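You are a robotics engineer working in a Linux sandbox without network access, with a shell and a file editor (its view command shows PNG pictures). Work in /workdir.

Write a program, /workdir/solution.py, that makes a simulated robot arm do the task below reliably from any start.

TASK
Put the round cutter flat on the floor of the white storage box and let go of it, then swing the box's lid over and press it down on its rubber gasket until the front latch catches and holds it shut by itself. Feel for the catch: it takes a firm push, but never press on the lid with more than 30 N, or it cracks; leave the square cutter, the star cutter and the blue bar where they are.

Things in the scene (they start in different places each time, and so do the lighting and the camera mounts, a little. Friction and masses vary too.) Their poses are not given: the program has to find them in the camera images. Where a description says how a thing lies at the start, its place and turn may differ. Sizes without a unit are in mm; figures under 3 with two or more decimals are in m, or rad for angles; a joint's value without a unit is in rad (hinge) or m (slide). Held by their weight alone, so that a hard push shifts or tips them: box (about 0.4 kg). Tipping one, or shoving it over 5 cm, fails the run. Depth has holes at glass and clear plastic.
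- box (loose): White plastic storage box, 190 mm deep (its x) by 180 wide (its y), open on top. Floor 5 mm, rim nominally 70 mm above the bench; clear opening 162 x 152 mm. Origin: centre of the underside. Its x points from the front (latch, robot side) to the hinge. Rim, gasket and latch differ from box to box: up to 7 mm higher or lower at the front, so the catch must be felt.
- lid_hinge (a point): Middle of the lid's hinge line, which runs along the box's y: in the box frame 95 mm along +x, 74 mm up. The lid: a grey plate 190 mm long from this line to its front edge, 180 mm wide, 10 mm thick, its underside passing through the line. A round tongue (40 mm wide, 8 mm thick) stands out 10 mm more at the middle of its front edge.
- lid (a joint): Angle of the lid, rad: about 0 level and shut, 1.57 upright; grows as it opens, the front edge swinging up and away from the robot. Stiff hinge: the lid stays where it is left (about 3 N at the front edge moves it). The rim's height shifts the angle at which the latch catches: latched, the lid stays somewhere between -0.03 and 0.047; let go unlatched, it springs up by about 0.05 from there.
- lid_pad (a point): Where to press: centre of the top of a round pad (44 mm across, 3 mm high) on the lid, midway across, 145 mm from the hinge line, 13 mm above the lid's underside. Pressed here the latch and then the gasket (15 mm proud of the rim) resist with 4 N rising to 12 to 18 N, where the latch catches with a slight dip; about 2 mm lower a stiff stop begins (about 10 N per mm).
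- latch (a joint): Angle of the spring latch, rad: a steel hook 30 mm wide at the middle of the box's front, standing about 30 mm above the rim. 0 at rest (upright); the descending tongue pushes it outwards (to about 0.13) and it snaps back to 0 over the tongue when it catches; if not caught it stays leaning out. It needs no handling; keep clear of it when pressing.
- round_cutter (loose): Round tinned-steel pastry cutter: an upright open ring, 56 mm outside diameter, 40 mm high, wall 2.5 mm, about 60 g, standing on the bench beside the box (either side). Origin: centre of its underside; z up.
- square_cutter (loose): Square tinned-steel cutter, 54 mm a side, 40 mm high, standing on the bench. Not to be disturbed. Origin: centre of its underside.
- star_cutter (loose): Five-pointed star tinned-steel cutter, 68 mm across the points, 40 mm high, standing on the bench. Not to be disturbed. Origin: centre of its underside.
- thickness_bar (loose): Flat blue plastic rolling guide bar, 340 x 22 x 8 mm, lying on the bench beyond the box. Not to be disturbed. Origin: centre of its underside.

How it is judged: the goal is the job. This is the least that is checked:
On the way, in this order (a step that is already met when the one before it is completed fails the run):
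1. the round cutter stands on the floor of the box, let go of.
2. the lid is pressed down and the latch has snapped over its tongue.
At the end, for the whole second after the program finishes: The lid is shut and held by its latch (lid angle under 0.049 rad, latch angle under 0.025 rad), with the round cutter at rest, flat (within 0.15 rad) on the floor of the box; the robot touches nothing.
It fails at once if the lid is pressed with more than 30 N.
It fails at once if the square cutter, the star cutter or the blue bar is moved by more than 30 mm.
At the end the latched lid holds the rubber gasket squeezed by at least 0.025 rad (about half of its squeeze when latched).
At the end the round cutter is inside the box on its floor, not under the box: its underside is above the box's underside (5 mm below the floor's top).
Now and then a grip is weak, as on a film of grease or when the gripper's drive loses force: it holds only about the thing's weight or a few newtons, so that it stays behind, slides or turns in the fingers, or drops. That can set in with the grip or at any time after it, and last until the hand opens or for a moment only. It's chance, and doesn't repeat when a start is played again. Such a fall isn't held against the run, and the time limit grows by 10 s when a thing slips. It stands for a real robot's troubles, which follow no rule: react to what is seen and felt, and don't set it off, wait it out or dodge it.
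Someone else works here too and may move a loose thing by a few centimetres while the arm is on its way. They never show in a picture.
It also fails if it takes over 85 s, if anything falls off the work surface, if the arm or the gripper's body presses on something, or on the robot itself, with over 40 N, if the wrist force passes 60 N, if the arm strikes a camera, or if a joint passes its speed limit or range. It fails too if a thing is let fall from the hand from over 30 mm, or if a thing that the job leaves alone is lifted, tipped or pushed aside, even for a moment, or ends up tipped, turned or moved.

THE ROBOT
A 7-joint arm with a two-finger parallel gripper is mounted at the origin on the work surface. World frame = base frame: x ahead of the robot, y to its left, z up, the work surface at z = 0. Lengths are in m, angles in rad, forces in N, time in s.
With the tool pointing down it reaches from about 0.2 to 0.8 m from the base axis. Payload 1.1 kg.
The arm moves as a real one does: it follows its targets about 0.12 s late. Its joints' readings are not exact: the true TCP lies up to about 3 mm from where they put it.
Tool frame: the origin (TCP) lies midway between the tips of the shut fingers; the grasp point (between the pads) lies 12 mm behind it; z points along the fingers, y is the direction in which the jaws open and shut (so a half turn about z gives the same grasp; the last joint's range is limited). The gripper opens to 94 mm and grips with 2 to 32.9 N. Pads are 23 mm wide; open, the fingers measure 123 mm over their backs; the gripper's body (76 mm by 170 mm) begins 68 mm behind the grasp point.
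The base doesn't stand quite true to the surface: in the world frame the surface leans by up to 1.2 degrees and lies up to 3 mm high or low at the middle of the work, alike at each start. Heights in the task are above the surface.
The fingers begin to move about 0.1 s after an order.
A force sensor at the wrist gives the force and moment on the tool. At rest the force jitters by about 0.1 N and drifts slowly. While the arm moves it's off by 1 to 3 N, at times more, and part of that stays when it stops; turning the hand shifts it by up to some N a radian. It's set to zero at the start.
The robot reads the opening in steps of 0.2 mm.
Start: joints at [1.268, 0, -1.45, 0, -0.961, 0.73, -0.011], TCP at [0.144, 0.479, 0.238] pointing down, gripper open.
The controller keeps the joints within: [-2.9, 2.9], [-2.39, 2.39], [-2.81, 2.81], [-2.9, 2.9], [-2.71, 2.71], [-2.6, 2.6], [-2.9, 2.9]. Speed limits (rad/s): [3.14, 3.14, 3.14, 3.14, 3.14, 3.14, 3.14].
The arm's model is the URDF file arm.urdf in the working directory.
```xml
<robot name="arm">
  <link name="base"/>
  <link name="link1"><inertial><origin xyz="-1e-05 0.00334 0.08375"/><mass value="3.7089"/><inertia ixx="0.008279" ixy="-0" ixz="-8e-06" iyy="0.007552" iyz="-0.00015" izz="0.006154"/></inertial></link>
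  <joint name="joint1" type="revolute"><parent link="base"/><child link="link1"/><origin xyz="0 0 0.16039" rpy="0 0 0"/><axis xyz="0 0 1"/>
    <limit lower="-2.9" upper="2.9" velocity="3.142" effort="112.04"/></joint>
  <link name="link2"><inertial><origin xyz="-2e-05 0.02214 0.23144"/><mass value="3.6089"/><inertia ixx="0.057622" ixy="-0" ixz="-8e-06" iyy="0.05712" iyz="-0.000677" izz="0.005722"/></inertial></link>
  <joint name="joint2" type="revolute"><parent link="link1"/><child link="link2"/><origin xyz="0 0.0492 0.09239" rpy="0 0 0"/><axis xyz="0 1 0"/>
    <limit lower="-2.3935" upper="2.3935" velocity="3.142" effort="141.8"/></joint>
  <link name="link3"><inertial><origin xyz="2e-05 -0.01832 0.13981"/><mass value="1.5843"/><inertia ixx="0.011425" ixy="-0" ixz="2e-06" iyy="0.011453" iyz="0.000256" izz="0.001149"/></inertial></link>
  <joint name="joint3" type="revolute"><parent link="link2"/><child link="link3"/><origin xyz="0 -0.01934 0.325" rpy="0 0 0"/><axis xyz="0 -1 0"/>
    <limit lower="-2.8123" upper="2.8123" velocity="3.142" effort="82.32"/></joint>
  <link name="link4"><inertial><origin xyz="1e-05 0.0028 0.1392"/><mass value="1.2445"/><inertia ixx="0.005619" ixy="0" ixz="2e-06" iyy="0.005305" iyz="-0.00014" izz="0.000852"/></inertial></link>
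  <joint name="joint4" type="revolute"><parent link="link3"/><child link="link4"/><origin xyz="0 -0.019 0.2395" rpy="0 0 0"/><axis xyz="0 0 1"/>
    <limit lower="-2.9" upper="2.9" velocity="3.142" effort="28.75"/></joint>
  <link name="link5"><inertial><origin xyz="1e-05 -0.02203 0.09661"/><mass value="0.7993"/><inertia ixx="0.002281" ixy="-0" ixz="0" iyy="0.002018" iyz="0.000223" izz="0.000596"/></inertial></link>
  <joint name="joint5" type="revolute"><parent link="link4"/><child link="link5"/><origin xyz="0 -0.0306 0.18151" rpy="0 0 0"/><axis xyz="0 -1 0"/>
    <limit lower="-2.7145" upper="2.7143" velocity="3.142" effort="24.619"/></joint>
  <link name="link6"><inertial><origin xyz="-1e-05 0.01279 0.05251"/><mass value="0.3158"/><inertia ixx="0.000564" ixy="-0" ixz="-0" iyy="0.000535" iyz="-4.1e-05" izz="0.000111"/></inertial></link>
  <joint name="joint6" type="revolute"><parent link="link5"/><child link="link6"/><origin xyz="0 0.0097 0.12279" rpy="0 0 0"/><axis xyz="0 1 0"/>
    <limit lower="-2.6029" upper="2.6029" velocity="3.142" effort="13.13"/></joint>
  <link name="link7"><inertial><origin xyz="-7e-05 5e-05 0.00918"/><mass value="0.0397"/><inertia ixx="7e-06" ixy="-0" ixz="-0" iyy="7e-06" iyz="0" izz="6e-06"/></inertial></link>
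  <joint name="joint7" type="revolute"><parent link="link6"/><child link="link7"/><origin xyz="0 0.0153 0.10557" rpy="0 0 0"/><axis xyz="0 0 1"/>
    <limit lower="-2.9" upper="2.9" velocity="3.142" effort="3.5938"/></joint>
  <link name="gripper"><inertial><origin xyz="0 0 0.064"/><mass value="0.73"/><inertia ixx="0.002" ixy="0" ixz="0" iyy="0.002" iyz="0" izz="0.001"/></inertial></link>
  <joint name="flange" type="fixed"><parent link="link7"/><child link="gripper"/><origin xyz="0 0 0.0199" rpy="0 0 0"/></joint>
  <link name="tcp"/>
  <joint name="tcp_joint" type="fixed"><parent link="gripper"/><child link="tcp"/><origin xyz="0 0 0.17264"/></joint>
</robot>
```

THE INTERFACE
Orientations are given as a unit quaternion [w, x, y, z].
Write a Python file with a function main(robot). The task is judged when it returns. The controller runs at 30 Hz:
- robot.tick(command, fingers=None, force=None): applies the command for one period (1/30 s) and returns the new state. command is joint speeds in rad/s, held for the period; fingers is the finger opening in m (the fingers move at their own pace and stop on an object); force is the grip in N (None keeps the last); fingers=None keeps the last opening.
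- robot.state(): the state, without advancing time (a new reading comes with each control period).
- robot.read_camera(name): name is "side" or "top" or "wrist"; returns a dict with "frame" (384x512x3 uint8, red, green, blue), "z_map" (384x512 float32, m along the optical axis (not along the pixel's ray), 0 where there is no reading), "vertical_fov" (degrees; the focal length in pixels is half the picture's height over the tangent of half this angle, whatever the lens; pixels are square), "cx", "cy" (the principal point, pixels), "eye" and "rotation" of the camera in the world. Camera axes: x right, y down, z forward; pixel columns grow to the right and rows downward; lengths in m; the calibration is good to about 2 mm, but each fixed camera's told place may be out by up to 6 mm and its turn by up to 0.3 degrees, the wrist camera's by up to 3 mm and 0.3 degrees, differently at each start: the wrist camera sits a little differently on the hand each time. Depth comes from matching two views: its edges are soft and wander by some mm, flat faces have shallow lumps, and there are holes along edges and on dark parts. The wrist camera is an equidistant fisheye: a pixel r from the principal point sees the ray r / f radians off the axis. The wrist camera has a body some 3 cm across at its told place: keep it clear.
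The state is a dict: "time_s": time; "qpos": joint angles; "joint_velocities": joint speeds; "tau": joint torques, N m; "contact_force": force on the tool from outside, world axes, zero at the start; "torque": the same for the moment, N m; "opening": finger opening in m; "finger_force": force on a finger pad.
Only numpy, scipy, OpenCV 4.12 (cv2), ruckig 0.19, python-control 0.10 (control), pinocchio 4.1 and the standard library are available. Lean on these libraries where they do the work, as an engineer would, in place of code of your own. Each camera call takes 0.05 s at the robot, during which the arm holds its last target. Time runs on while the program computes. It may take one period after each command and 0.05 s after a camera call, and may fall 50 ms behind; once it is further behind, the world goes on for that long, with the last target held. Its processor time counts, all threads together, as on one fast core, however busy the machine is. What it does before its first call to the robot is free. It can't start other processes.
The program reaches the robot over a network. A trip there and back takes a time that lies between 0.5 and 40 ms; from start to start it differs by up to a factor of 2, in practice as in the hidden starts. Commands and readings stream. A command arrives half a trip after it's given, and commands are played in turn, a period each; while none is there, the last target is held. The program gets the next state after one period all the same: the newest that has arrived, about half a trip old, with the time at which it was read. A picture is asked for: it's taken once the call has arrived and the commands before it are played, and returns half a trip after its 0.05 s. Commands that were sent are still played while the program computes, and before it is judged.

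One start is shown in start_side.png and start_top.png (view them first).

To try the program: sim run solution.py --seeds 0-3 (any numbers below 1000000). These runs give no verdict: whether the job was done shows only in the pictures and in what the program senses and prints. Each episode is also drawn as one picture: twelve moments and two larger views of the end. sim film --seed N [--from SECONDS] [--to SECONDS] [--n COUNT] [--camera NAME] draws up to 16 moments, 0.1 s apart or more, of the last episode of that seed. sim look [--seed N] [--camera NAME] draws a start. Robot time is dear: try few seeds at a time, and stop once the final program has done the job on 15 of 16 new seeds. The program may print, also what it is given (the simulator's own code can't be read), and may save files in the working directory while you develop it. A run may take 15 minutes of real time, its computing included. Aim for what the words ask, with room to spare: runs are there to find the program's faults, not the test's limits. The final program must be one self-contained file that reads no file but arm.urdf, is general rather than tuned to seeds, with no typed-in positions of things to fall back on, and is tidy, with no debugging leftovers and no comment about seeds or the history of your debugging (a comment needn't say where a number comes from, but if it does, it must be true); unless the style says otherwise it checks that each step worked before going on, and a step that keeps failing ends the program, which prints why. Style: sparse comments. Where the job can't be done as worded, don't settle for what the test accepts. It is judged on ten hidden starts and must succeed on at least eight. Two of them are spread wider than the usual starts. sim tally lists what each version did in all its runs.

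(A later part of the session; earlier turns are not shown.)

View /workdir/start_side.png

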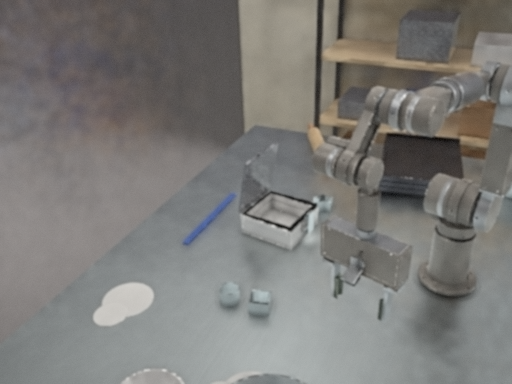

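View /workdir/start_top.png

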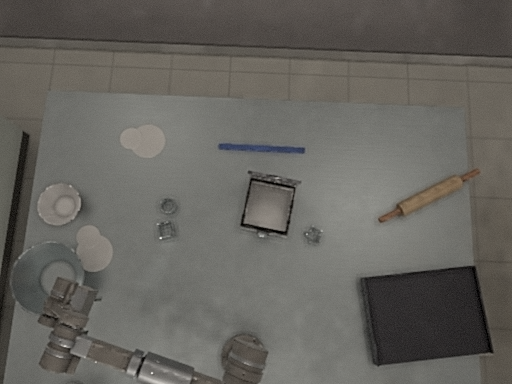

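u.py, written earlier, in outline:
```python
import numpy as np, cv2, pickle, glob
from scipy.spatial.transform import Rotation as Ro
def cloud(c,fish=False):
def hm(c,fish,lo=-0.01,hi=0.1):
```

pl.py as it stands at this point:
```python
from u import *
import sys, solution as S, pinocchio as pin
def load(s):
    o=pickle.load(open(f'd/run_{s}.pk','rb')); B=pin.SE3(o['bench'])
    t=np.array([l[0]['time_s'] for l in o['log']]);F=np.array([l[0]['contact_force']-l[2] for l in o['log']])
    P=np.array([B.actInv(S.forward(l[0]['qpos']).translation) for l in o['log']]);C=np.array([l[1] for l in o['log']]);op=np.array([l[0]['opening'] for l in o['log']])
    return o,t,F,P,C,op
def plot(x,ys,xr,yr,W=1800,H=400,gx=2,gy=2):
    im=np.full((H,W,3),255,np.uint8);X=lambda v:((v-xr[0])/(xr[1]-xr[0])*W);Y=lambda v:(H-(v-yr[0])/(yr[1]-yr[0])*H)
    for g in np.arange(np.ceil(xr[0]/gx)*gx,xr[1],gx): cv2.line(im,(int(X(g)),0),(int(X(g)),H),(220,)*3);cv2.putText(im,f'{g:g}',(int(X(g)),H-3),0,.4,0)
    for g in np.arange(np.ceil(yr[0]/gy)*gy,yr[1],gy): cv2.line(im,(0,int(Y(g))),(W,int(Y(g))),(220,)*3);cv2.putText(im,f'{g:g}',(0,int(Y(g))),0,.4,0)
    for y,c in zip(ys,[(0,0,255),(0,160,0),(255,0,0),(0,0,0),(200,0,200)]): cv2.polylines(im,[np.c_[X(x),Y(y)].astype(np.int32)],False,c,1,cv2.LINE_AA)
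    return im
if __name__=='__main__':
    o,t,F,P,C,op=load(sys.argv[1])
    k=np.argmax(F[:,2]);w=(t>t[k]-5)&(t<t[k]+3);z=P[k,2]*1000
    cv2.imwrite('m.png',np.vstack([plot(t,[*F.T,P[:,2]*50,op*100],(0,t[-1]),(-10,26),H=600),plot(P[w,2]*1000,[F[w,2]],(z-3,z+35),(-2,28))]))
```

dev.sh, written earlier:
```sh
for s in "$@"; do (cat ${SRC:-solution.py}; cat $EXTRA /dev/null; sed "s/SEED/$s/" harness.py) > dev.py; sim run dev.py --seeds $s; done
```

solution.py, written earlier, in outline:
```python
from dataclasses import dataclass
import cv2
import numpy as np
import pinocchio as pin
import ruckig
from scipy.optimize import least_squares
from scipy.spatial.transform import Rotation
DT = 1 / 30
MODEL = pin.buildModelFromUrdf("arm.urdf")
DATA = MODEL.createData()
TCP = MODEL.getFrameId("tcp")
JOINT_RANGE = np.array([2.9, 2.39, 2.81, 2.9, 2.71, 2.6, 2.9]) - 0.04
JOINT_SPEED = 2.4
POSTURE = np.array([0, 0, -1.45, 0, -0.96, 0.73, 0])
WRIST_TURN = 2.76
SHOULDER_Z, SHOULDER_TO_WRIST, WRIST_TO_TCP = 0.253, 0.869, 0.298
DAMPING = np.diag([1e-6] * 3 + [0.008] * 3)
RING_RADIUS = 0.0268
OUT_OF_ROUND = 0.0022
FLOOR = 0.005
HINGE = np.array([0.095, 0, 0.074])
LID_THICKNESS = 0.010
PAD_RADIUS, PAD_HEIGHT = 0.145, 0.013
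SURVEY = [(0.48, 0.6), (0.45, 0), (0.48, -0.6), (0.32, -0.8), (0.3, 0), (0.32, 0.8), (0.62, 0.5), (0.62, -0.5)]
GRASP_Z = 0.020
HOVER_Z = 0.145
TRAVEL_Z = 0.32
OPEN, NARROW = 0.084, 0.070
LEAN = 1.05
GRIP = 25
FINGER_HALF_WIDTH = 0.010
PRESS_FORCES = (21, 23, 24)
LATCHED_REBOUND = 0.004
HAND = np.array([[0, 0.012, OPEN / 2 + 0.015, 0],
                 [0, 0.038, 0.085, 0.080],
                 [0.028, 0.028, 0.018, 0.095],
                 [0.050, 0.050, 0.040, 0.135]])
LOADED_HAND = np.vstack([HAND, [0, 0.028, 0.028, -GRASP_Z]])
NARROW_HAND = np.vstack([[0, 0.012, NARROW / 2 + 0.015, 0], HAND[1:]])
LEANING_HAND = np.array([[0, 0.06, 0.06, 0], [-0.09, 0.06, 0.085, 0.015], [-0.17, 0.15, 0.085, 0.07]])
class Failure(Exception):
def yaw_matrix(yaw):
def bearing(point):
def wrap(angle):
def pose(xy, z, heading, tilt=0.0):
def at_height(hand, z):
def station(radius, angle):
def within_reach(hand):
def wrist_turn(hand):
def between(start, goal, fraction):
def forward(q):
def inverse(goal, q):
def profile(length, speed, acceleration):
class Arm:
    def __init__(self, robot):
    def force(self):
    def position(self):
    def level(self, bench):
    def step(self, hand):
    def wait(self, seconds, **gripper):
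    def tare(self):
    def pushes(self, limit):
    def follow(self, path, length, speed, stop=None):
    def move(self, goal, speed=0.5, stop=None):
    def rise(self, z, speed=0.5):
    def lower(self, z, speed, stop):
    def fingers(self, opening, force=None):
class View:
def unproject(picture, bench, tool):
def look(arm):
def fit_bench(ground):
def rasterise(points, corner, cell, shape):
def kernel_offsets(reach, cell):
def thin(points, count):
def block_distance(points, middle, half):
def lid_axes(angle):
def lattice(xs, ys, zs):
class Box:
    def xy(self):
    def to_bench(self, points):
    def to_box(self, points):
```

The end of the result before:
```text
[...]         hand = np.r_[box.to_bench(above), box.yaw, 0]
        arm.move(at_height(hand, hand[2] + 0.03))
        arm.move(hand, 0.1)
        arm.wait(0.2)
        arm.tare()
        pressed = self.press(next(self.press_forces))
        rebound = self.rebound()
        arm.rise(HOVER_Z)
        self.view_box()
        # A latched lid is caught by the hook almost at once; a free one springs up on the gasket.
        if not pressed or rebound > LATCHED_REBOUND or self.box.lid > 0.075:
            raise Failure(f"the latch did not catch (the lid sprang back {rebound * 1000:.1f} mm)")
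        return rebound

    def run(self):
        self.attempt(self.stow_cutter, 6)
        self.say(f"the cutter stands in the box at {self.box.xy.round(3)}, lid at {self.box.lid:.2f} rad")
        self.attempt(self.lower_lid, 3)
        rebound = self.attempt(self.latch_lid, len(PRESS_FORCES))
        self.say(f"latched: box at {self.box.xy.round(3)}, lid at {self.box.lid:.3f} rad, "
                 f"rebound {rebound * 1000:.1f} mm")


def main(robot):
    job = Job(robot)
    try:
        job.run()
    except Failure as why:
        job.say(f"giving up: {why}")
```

```bash
cd /workdir; sim run solution.py --seeds 100-105
```

```text
seed 100: ran (42.88 s, 0.23 s of it while the program computed)
  peaks (forces smoothed over 0.04 s; joint_speed as a share of its limit): {'wrist_N': 22.07, 'joint_speed': 0.73}
  printed:
     21.9 s  the cutter stands in the box at [0.524 0.021], lid at 1.64 rad
     41.5 s  latched: box at [0.526 0.021], lid at -0.011 rad, rebound 2.1 mm
seed 101: ran (40.63 s, 0.16 s of it while the program computed)
  peaks (forces smoothed over 0.04 s; joint_speed as a share of its limit): {'wrist_N': 21.31, 'joint_speed': 0.69}
  printed:
     21.2 s  the cutter stands in the box at [ 0.593 -0.048], lid at 1.46 rad
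     39.2 s  latched: box at [ 0.596 -0.05 ], lid at -0.021 rad, rebound 1.6 mm
seed 102: ran (39.59 s, 0.17 s of it while the program computed)
  peaks (forces smoothed over 0.04 s; joint_speed as a share of its limit): {'wrist_N': 21.59, 'joint_speed': 0.72}; upsets: ['round_cutter was moved 26 mm at 5.8 s']
  printed:
     20.7 s  the cutter stands in the box at [0.604 0.126], lid at 1.53 rad
     38.2 s  latched: box at [0.605 0.122], lid at -0.016 rad, rebound 1.4 mm
seed 103: ran (40.97 s, 0.15 s of it while the program computed)
  peaks (forces smoothed over 0.04 s; joint_speed as a share of its limit): {'wrist_N': 22.01, 'joint_speed': 0.73}; upsets: ['round_cutter was moved 18 mm at 5.8 s']
  printed:
     20.5 s  the cutter stands in the box at [ 0.516 -0.075], lid at 1.60 rad
     39.6 s  latched: box at [ 0.518 -0.073], lid at -0.010 rad, rebound 2.0 mm
seed 104: ran (61.0 s, 0.31 s of it while the program computed)
  peaks (forces smoothed over 0.04 s; joint_speed as a share of its limit): {'wrist_N': 22.21, 'joint_speed': 0.71}
  printed:
     12.6 s  the cutter slipped out of the fingers; trying again
     21.1 s  the cutter slipped out of the fingers; trying again
     41.1 s  the cutter stands in the box at [0.545 0.016], lid at 1.43 rad
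     59.6 s  latched: box at [0.547 0.014], lid at 0.015 rad, rebound 2.4 mm
seed 105: ran (38.92 s, 0.08 s of it while the program computed)
  peaks (forces smoothed over 0.04 s; joint_speed as a share of its limit): {'wrist_N': 22.14, 'joint_speed': 0.72}; upsets: ['round_cutter was moved 29 mm at 4.2 s']
  printed:
     19.2 s  the cutter stands in the box at [0.513 0.088], lid at 1.53 rad
     37.5 s  latched: box at [0.515 0.087], lid at 0.029 rad, rebound 2.2 mm
seed 100 drawn, picture: /workdir/pics/film_26_100.png
seed 101 drawn, picture: /workdir/pics/film_26_101.png
seed 102 drawn, picture: /workdir/pics/film_26_102.png
seed 103 drawn, picture: /workdir/pics/film_26_103.png
seed 104 drawn, picture: /workdir/pics/film_26_104.png
seed 105 drawn, picture: /workdir/pics/film_26_105.png
6 run
```

View /workdir/pics/film_26_104.png

```bash
cd /workdir; sim film --seed 104 --from 10.5 --to 22.5 --n 16 --camera wrist
```

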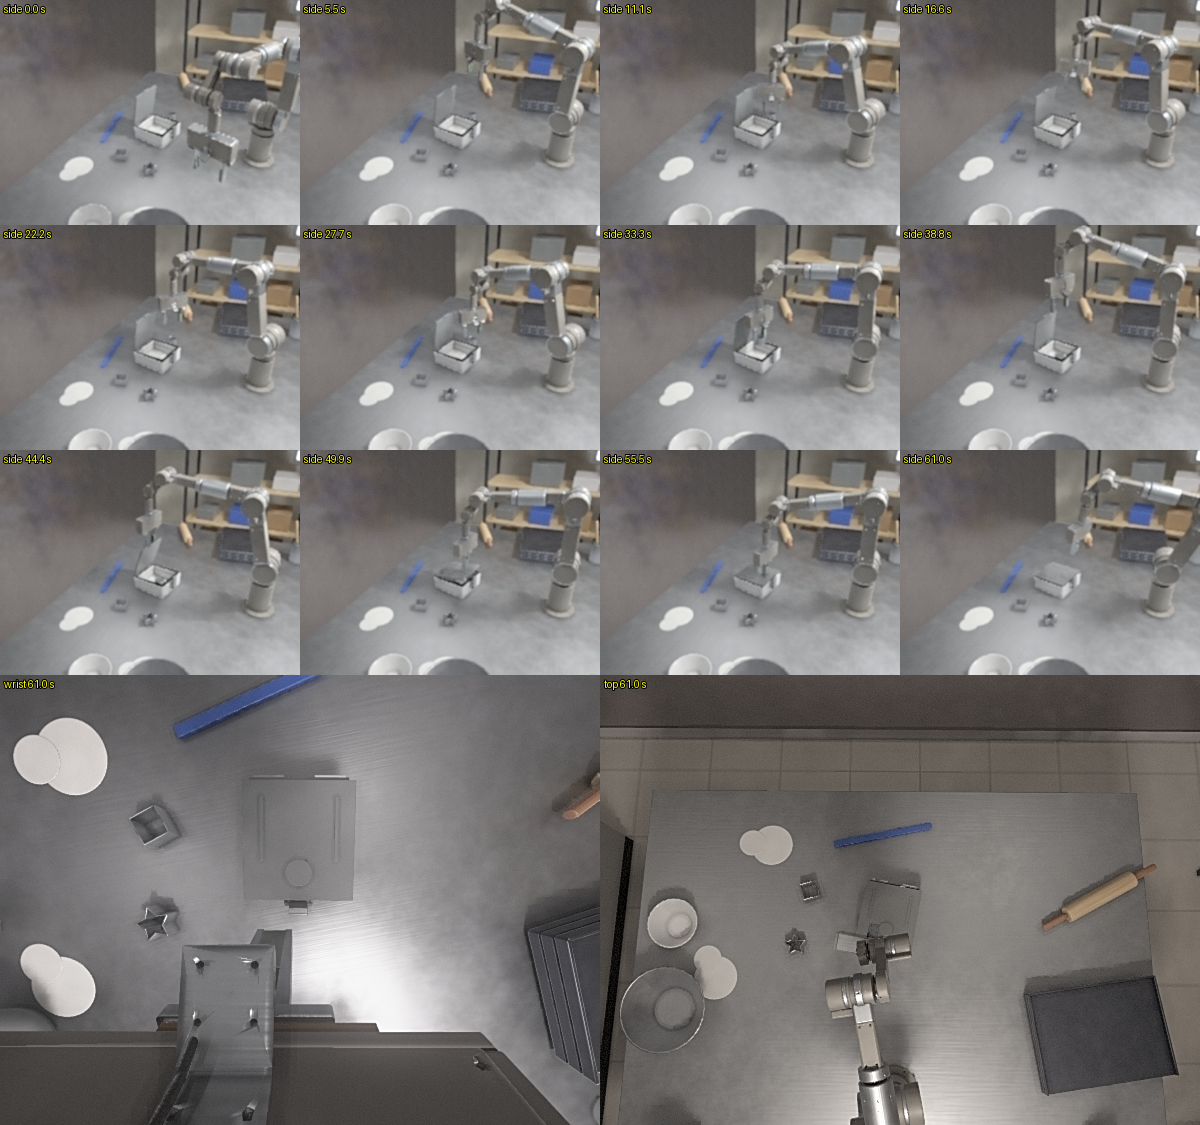

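```text
picture: /workdir/pics/part_2_104.png
```

View /workdir/pics/part_2_104.png

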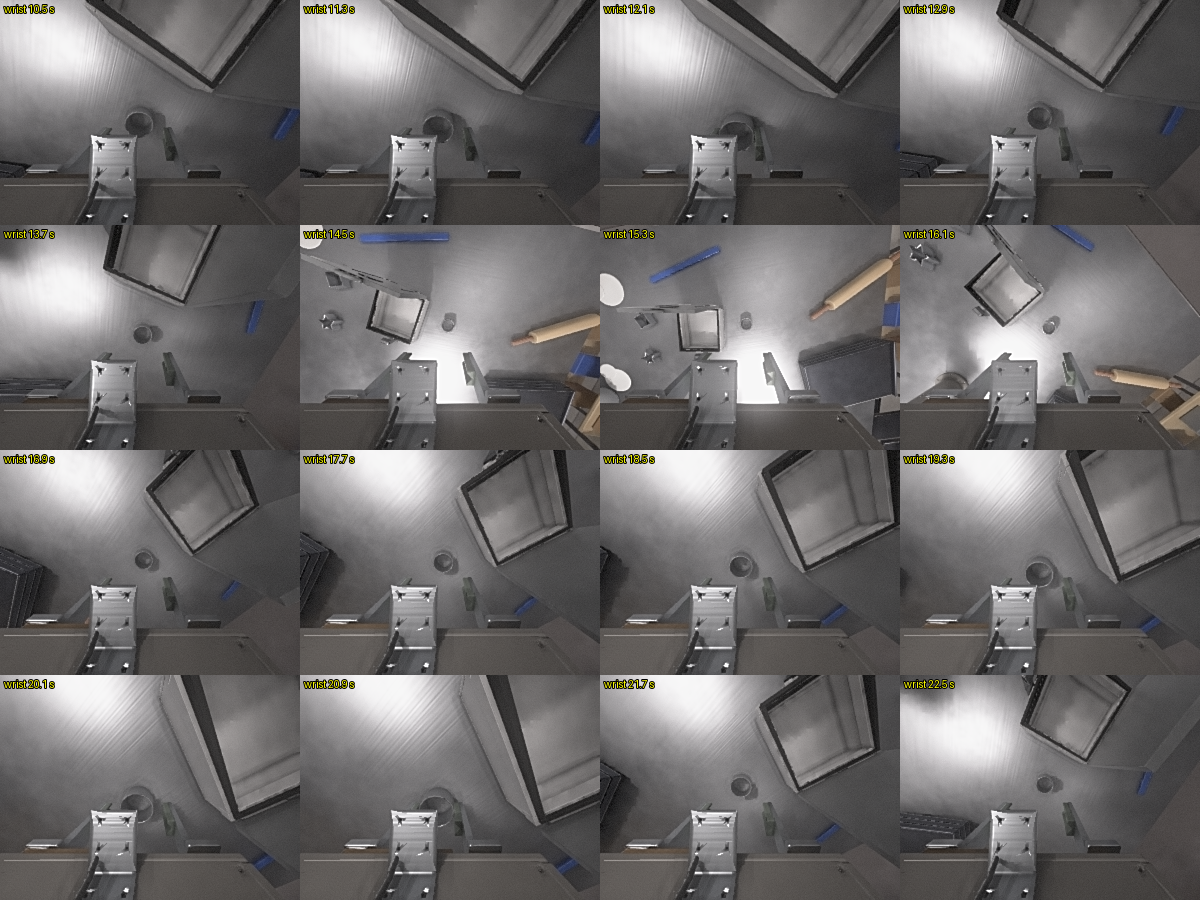

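```bash
cd /workdir; sim run solution.py --seeds 106-110 | grep -v drawn; sim run solution.py --seeds 111-115 | grep -v drawn; python - <<'E'
import cv2,glob,numpy as np
ims=[]
for s in range(100,116):
    im=cv2.imread(sorted(glob.glob(f'pics/film_*_{s}.png'))[-1])
    c=cv2.resize(im[700:960,130:470],None,fx=1.4,fy=1.4,interpolation=cv2.INTER_CUBIC);ims.append(cv2.putText(c,str(s),(5,22),0,.7,(0,0,255),2))
cv2.imwrite('m1.png',np.vstack([np.hstack(ims[i:i+4]) for i in range(0,16,4)]))
E
```

View /workdir/m1.png

```text
seed 106: ran (41.2 s, 0.18 s of it while the program computed)
  peaks (forces smoothed over 0.04 s; joint_speed as a share of its limit): {'wrist_N': 22.73, 'joint_speed': 0.7}
  printed:
     21.5 s  the cutter stands in the box at [ 0.59  -0.138], lid at 1.43 rad
     39.8 s  latched: box at [ 0.592 -0.138], lid at 0.012 rad, rebound 2.0 mm
seed 107: ran (39.72 s, 0.16 s of it while the program computed)
  peaks (forces smoothed over 0.04 s; joint_speed as a share of its limit): {'wrist_N': 22.05, 'joint_speed': 0.73}
  printed:
     20.2 s  the cutter stands in the box at [ 0.501 -0.089], lid at 1.63 rad
     38.3 s  latched: box at [ 0.504 -0.087], lid at 0.025 rad, rebound 2.0 mm
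seed 108: ran (40.91 s, 0.16 s of it while the program computed)
  peaks (forces smoothed over 0.04 s; joint_speed as a share of its limit): {'wrist_N': 21.98, 'joint_speed': 0.7}; upsets: ['round_cutter was moved 27 mm at 5.6 s']
  printed:
     22.0 s  the cutter stands in the box at [0.529 0.001], lid at 1.38 rad
     39.5 s  latched: box at [0.531 0.002], lid at 0.031 rad, rebound 2.5 mm
seed 109: ran (40.27 s, 0.14 s of it while the program computed)
  peaks (forces smoothed over 0.04 s; joint_speed as a share of its limit): {'wrist_N': 22.22, 'joint_speed': 0.69}
  printed:
     21.0 s  the cutter stands in the box at [ 0.619 -0.011], lid at 1.38 rad
     38.9 s  latched: box at [ 0.621 -0.013], lid at 0.015 rad, rebound 2.3 mm
seed 110: ran (40.26 s, 0.17 s of it while the program computed)
  peaks (forces smoothed over 0.04 s; joint_speed as a share of its limit): {'wrist_N': 22.19, 'joint_speed': 0.72}
  printed:
     20.1 s  the cutter stands in the box at [0.538 0.089], lid at 1.60 rad
     38.9 s  latched: box at [0.538 0.087], lid at 0.008 rad, rebound 2.1 mm
5 run
seed 111: ran (39.12 s, 0.15 s of it while the program computed)
  peaks (forces smoothed over 0.04 s; joint_speed as a share of its limit): {'wrist_N': 21.98, 'joint_speed': 0.72}
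  printed:
     19.8 s  the cutter stands in the box at [ 0.578 -0.119], lid at 1.51 rad
     37.7 s  latched: box at [ 0.58  -0.117], lid at 0.034 rad, rebound 2.3 mm
seed 112: ran (50.23 s, 0.23 s of it while the program computed)
  peaks (forces smoothed over 0.04 s; joint_speed as a share of its limit): {'wrist_N': 21.76, 'joint_speed': 0.73}
  printed:
     10.4 s  the cutter slipped out of the fingers; trying again
     30.4 s  the cutter stands in the box at [0.5   0.012], lid at 1.42 rad
     48.9 s  latched: box at [0.502 0.012], lid at 0.025 rad, rebound 2.1 mm
seed 113: ran (40.98 s, 0.16 s of it while the program computed)
  peaks (forces smoothed over 0.04 s; joint_speed as a share of its limit): {'wrist_N': 21.65, 'joint_speed': 0.69}
  printed:
     21.6 s  the cutter stands in the box at [ 0.554 -0.033], lid at 1.41 rad
     39.6 s  latched: box at [ 0.555 -0.03 ], lid at 0.027 rad, rebound 2.4 mm
seed 114: ran (42.53 s, 0.15 s of it while the program computed)
  peaks (forces smoothed over 0.04 s; joint_speed as a share of its limit): {'wrist_N': 21.44, 'joint_speed': 0.68}
  printed:
     23.2 s  the cutter stands in the box at [0.582 0.067], lid at 1.48 rad
     41.1 s  latched: box at [0.585 0.071], lid at -0.017 rad, rebound 1.7 mm
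seed 115: ran (42.02 s, 0.15 s of it while the program computed)
  peaks (forces smoothed over 0.04 s; joint_speed as a share of its limit): {'wrist_N': 21.97, 'joint_speed': 0.72}
  printed:
     23.3 s  the cutter stands in the box at [ 0.563 -0.025], lid at 1.47 rad
     40.6 s  latched: box at [ 0.566 -0.024], lid at 0.041 rad, rebound 2.2 mm
5 run
```

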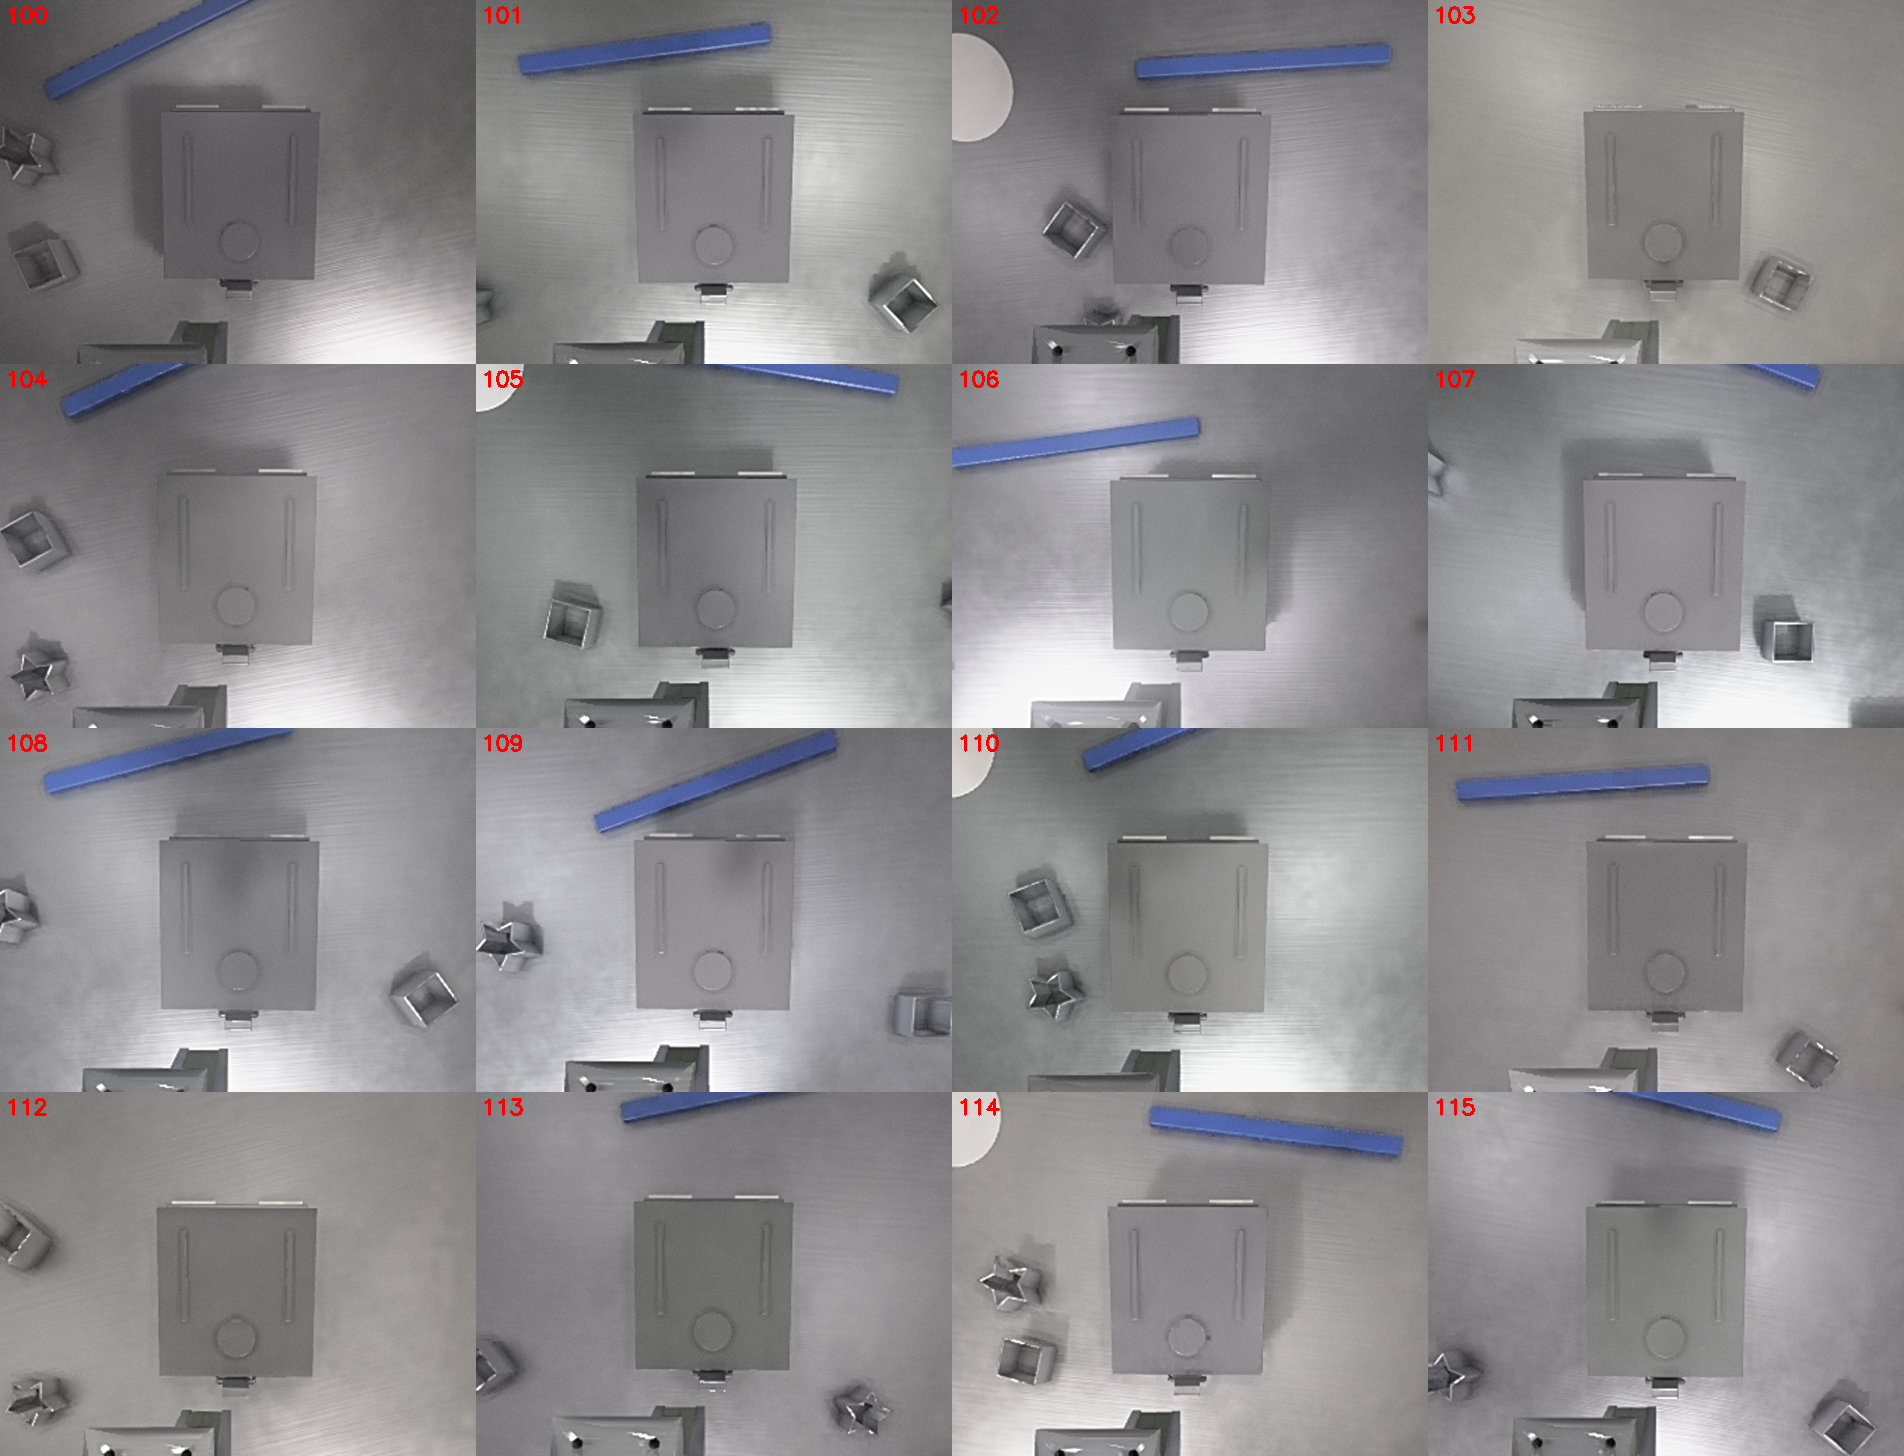

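```bash
cd /workdir; for s in $(seq 100 115); do sim film --seed $s --n 2 --camera top; done | awk '{print $2}' > l.txt; python - <<'E'
import cv2,numpy as np
ims=[]
for f in open('l.txt').read().split():
    im=cv2.imread(f,0); 
    w=im.shape[0]*4//3; a,b=im[:,:w],im[:,w:2*w]
    o=np.dstack([b,b,a])[int(.2*a.shape[0]):int(.8*a.shape[0]),int(.2*w):int(.8*w)]
    ims.append(cv2.resize(cv2.convertScaleAbs(o,alpha=1.5),(480,360),interpolation=cv2.INTER_CUBIC))
print(im.shape)
cv2.imwrite('m1.png',np.vstack([np.hstack(ims[i:i+4]) for i in range(0,16,4)]))
E
sim tally solution.py; grep -n -i "dbg\|seed" solution.py
```

View /workdir/m1.png

```text
(450, 1200)
versions 1-7: 9 runs
version 8, dev.py: 1 runs, on seeds 4; peak wrist force 22 N, highest fall 0 mm, largest shift of a thing to be left alone 0 mm
version 9, dev.py: 1 runs, on seeds 7; peak wrist force 21 N, highest fall 0 mm, largest shift of a thing to be left alone 0 mm
version 10, dev.py: 1 runs, on seeds 8; peak wrist force 22 N, highest fall 0 mm, largest shift of a thing to be left alone 0 mm
version 11, dev.py: 1 runs, on seeds 9; peak wrist force 22 N, highest fall 0 mm, largest shift of a thing to be left alone 0 mm
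version 12, dev.py: 1 runs, on seeds 7; peak wrist force 21 N, highest fall 27 mm, largest shift of a thing to be left alone 0 mm
version 13, dev.py: 1 runs, on seeds 7; peak wrist force 2 N, highest fall 38 mm, largest shift of a thing to be left alone 0 mm
version 14, dev.py: 1 runs, on seeds 7; peak wrist force 18 N, highest fall 38 mm, largest shift of a thing to be left alone 0 mm
version 15, dev.py: 1 runs, on seeds 7; peak wrist force 21 N, highest fall 37 mm, largest shift of a thing to be left alone 0 mm
version 16, dev.py: 1 runs, on seeds 7; peak wrist force 21 N, highest fall 0 mm, largest shift of a thing to be left alone 0 mm
version 17, dev.py: 1 runs, on seeds 7; peak wrist force 21 N, highest fall 19 mm, largest shift of a thing to be left alone 0 mm
version 18, dev.py: 1 runs, on seeds 3; peak wrist force 22 N, highest fall 2 mm, largest shift of a thing to be left alone 4 mm
version 19, solution.py as it stands: 16 runs, on seeds 100-115; peak wrist force 23 N, highest fall 0 mm, largest shift of a thing to be left alone 0 mm
```

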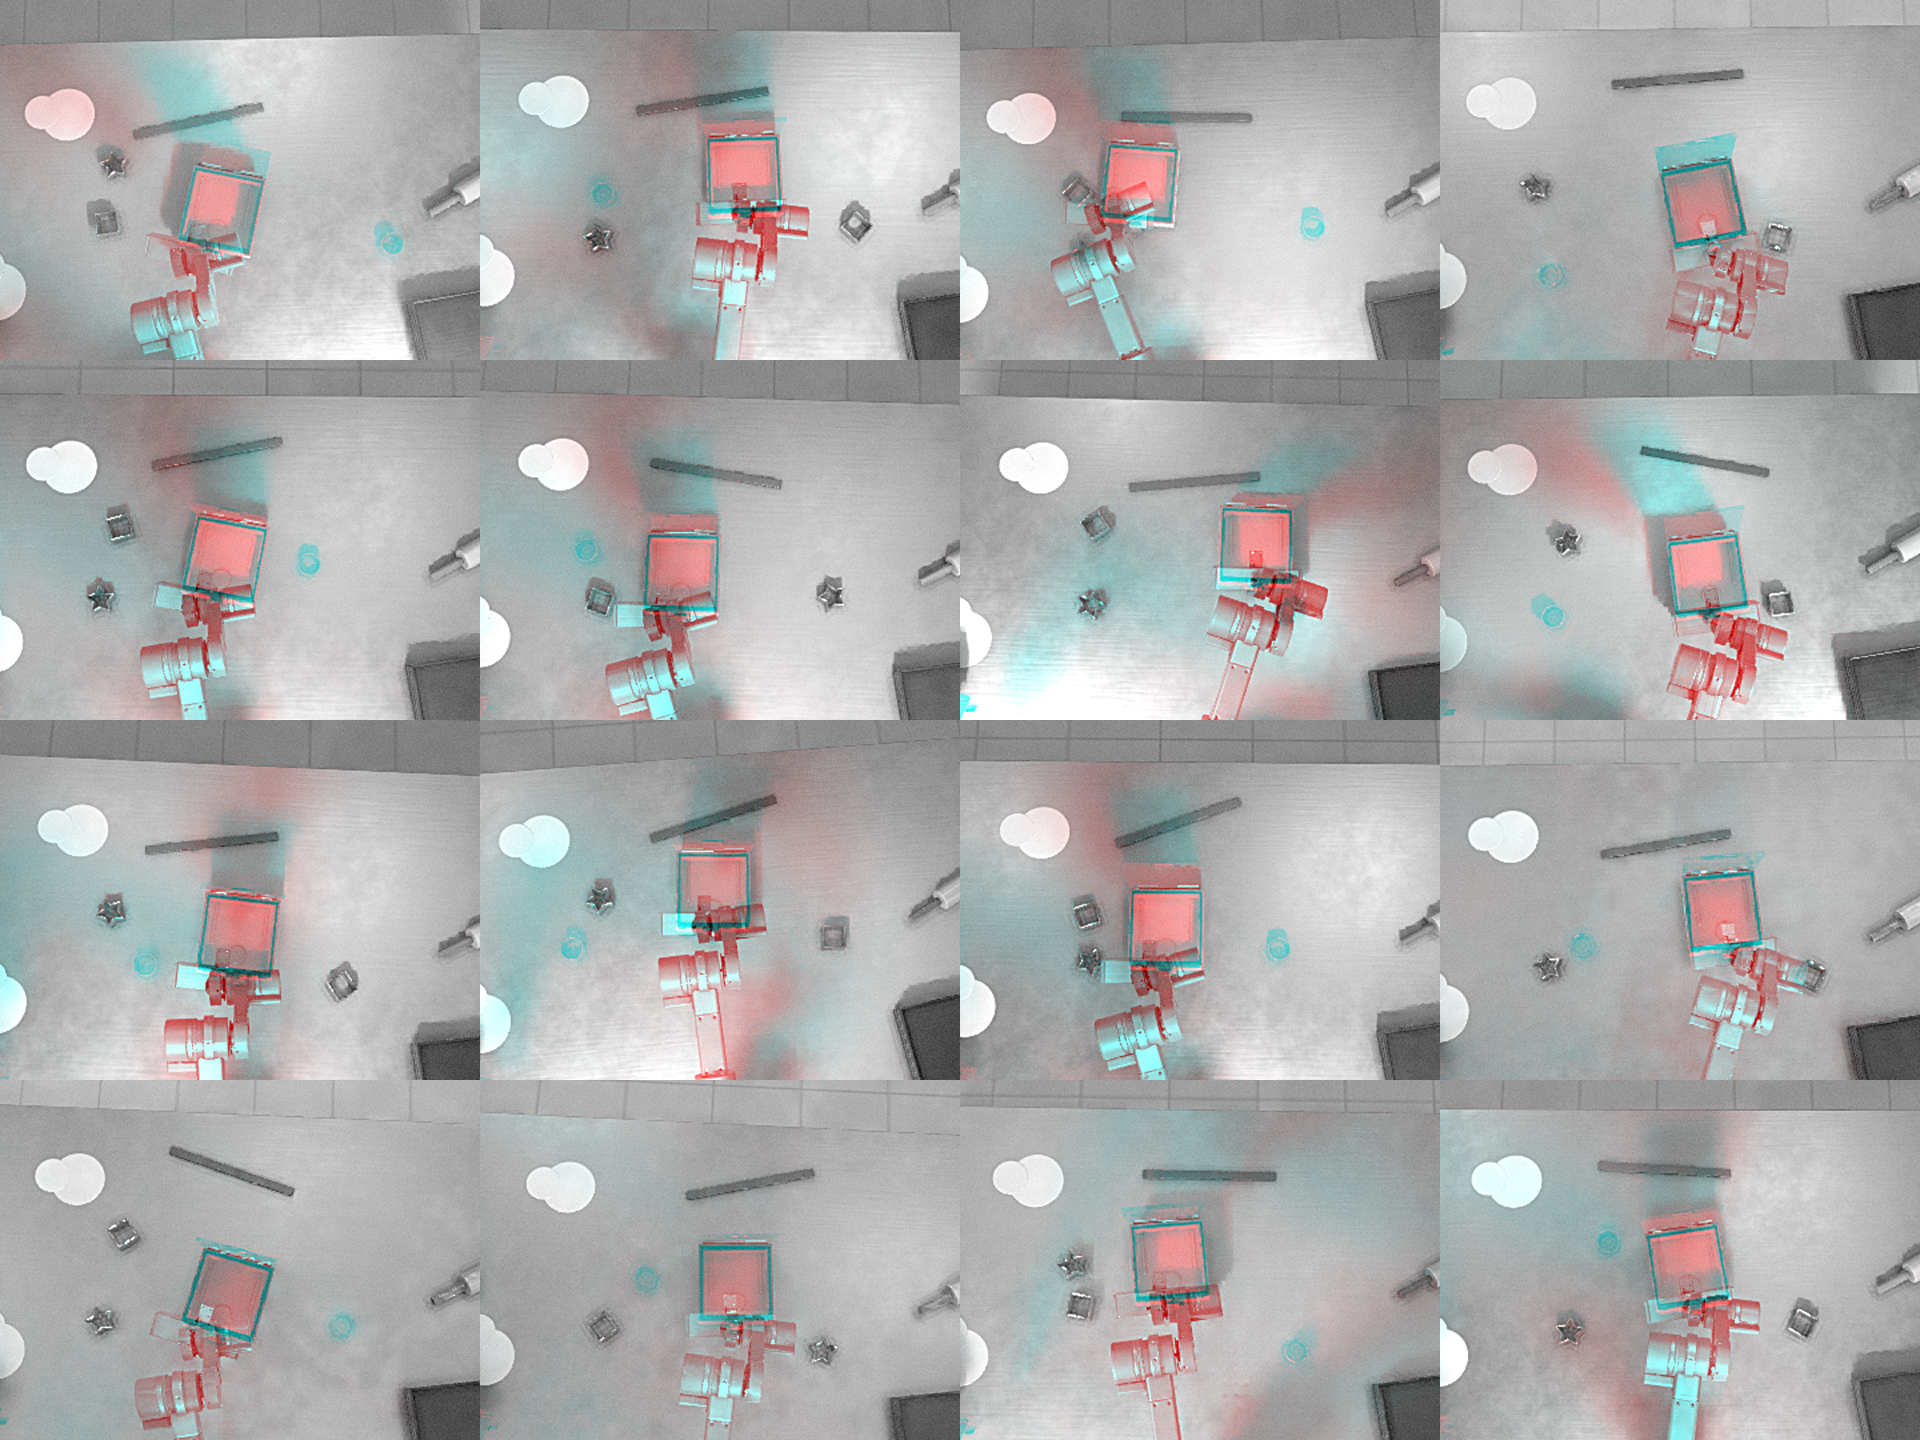

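```bash
cd /workdir; python - <<'E'
from u import *
from solution import *
o=pickle.load(open('d/run_3.pk','rb'))
for i,c in enumerate(o['pics']):
    if i==0 or c['pose'][2]<.2: continue
    v=unproject(c,pin.SE3(c['bench']),forward(c['q']));P=v.crests
    print(i,round(c['t'],1),c['pose'][:2].round(2),[(round(r[0]*1000,1),r[1].round(4).tolist()) for r in find_rings(v,c['pose'],.4) if .0025<r[0]<1])
E
sim film --seed 3 --from 13 --to 18.5 --n 12 --camera top
```

```text
1 2.8 [0.4  0.27] []
2 4.4 [0.45 0.  ] [(np.float64(3.4), [0.493, -0.31]), (np.float64(5.4), [0.4736, 0.2531])]
6 19.7 [0.46 0.35] [(np.float64(5.0), [0.4756, 0.2505])]
7 20.9 [0.43 0.29] [(np.float64(5.3), [0.4751, 0.25])]
8 21.9 [0.45 0.35] [(np.float64(5.0), [0.4758, 0.2506])]
9 34.9 [0.32 0.4 ] [(np.float64(5.3), [0.4757, 0.2505])]
10 36.8 [0.5  0.02] [(np.float64(3.7), [0.4938, -0.3116]), (np.float64(4.8), [0.4745, 0.2497])]
14 53.4 [0.45 0.04] [(np.float64(3.3), [0.4935, -0.311]), (np.float64(5.0), [0.4736, 0.2503])]
15 61.0 [0.45 0.04] [(np.float64(3.1), [0.4934, -0.3114]), (np.float64(4.7), [0.4738, 0.2488])]
16 71.0 [0.43 0.03] [(np.float64(3.6), [0.4929, -0.3113]), (np.float64(5.3), [0.4749, 0.2496])]
17 81.3 [0.43 0.03] [(np.float64(3.6), [0.4936, -0.3111]), (np.float64(5.1), [0.4743, 0.2494])]
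picture: /workdir/pics/part_19_3.png
```

View /workdir/pics/part_19_3.png

```bash
cd /workdir; python - <<'E'
from pl import *
o,t,F,P,C,op=load(3)
for i in np.where((t>8)&(t<18.5))[0][::6]: print(round(t[i],1),C[i].round(3),round(op[i],3))
E
mkdir -p dev; mv base.py dev.py dev.sh drop.py ed.py grab.py harness.py l.txt m*.png pics.py pl.py surv.py t?.py u.py d dev/; rm -rf __pycache__; ls; sim tally solution.py | tail -1
```

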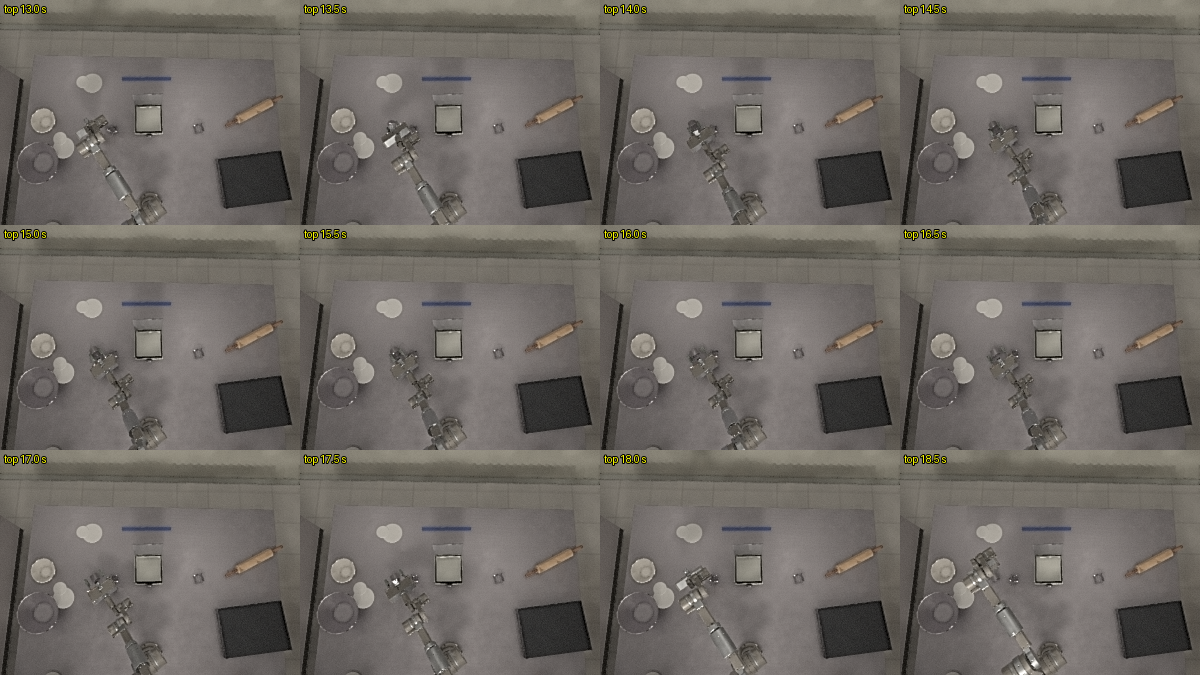

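```text
8.0 [0.488 0.373 0.087 1.868 0.   ] 0.084
8.2 [0.488 0.373 0.064 1.868 0.   ] 0.084
8.4 [0.488 0.373 0.062 1.868 0.   ] 0.084
8.6 [0.488 0.373 0.062 1.868 0.   ] 0.084
8.9 [0.488 0.373 0.062 1.868 0.   ] 0.084
9.1 [0.488 0.373 0.053 1.868 0.   ] 0.084
9.3 [0.488 0.373 0.041 1.868 0.   ] 0.084
9.5 [0.488 0.373 0.029 1.868 0.   ] 0.084
9.7 [0.488 0.373 0.02  1.868 0.   ] 0.084
9.9 [0.488 0.373 0.02  1.868 0.   ] 0.079
10.1 [0.488 0.373 0.02  1.868 0.   ] 0.055
10.3 [0.488 0.373 0.02  1.868 0.   ] 0.055
10.5 [0.488 0.373 0.042 1.868 0.   ] 0.055
10.7 [0.488 0.373 0.097 1.868 0.   ] 0.055
10.9 [0.488 0.373 0.139 1.868 0.   ] 0.055
11.1 [0.488 0.373 0.145 1.868 0.   ] 0.055
11.3 [0.488 0.373 0.145 1.828 0.   ] 0.055
11.5 [0.488 0.373 0.145 1.611 0.   ] 0.055
11.7 [0.488 0.373 0.145 1.226 0.   ] 0.055
11.9 [0.488 0.373 0.145 0.859 0.   ] 0.055
12.1 [0.488 0.373 0.145 0.676 0.   ] 0.055
12.3 [0.488 0.373 0.145 0.652 0.   ] 0.055
12.5 [0.488 0.373 0.143 0.652 0.024] 0.055
12.7 [0.488 0.373 0.133 0.652 0.144] 0.055
12.9 [0.488 0.373 0.122 0.652 0.294] 0.055
13.1 [0.488 0.373 0.11  0.652 0.444] 0.055
13.3 [0.488 0.373 0.098 0.652 0.594] 0.055
13.5 [0.488 0.373 0.085 0.652 0.744] 0.055
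13.7 [0.488 0.373 0.074 0.652 0.894] 0.055
13.9 [0.488 0.373 0.062 0.652 1.044] 0.055
14.1 [0.488 0.373 0.05  0.652 1.187] 0.055
14.3 [0.488 0.373 0.045 0.652 1.248] 0.055
14.5 [0.488 0.373 0.045 0.652 1.25 ] 0.055
14.7 [0.488 0.373 0.045 0.652 1.25 ] 0.055
14.9 [0.488 0.373 0.041 0.652 1.25 ] 0.055
15.1 [0.488 0.373 0.037 0.652 1.25 ] 0.055
15.3 [0.488 0.373 0.033 0.652 1.25 ] 0.055
15.5 [0.488 0.373 0.029 0.652 1.25 ] 0.055
15.7 [0.488 0.373 0.026 0.652 1.25 ] 0.055
15.9 [0.488 0.373 0.026 0.652 1.25 ] 0.077
16.1 [0.488 0.373 0.026 0.652 1.25 ] 0.094
16.3 [0.488 0.373 0.026 0.652 1.25 ] 0.094
16.5 [0.488 0.373 0.047 0.652 1.25 ] 0.094
16.7 [0.488 0.373 0.087 0.652 1.25 ] 0.094
16.9 [0.488 0.373 0.1   0.652 1.25 ] 0.094
17.1 [0.488 0.373 0.101 0.652 1.236] 0.094
17.3 [0.488 0.373 0.11  0.652 1.126] 0.094
17.5 [0.488 0.373 0.128 0.652 0.906] 0.094
17.7 [0.488 0.373 0.148 0.652 0.656] 0.094
17.9 [0.488 0.373 0.168 0.652 0.406] 0.094
18.1 [0.488 0.373 0.186 0.652 0.17 ] 0.094
18.3 [0.488 0.373 0.198 0.652 0.03 ] 0.094
arm.urdf
dev
pics
solution.py
start_side.png
start_top.png
version 19, solution.py as it stands: 16 runs, on seeds 100-115; peak wrist force 23 N, highest fall 0 mm, largest shift of a thing to be left alone 0 mm
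```

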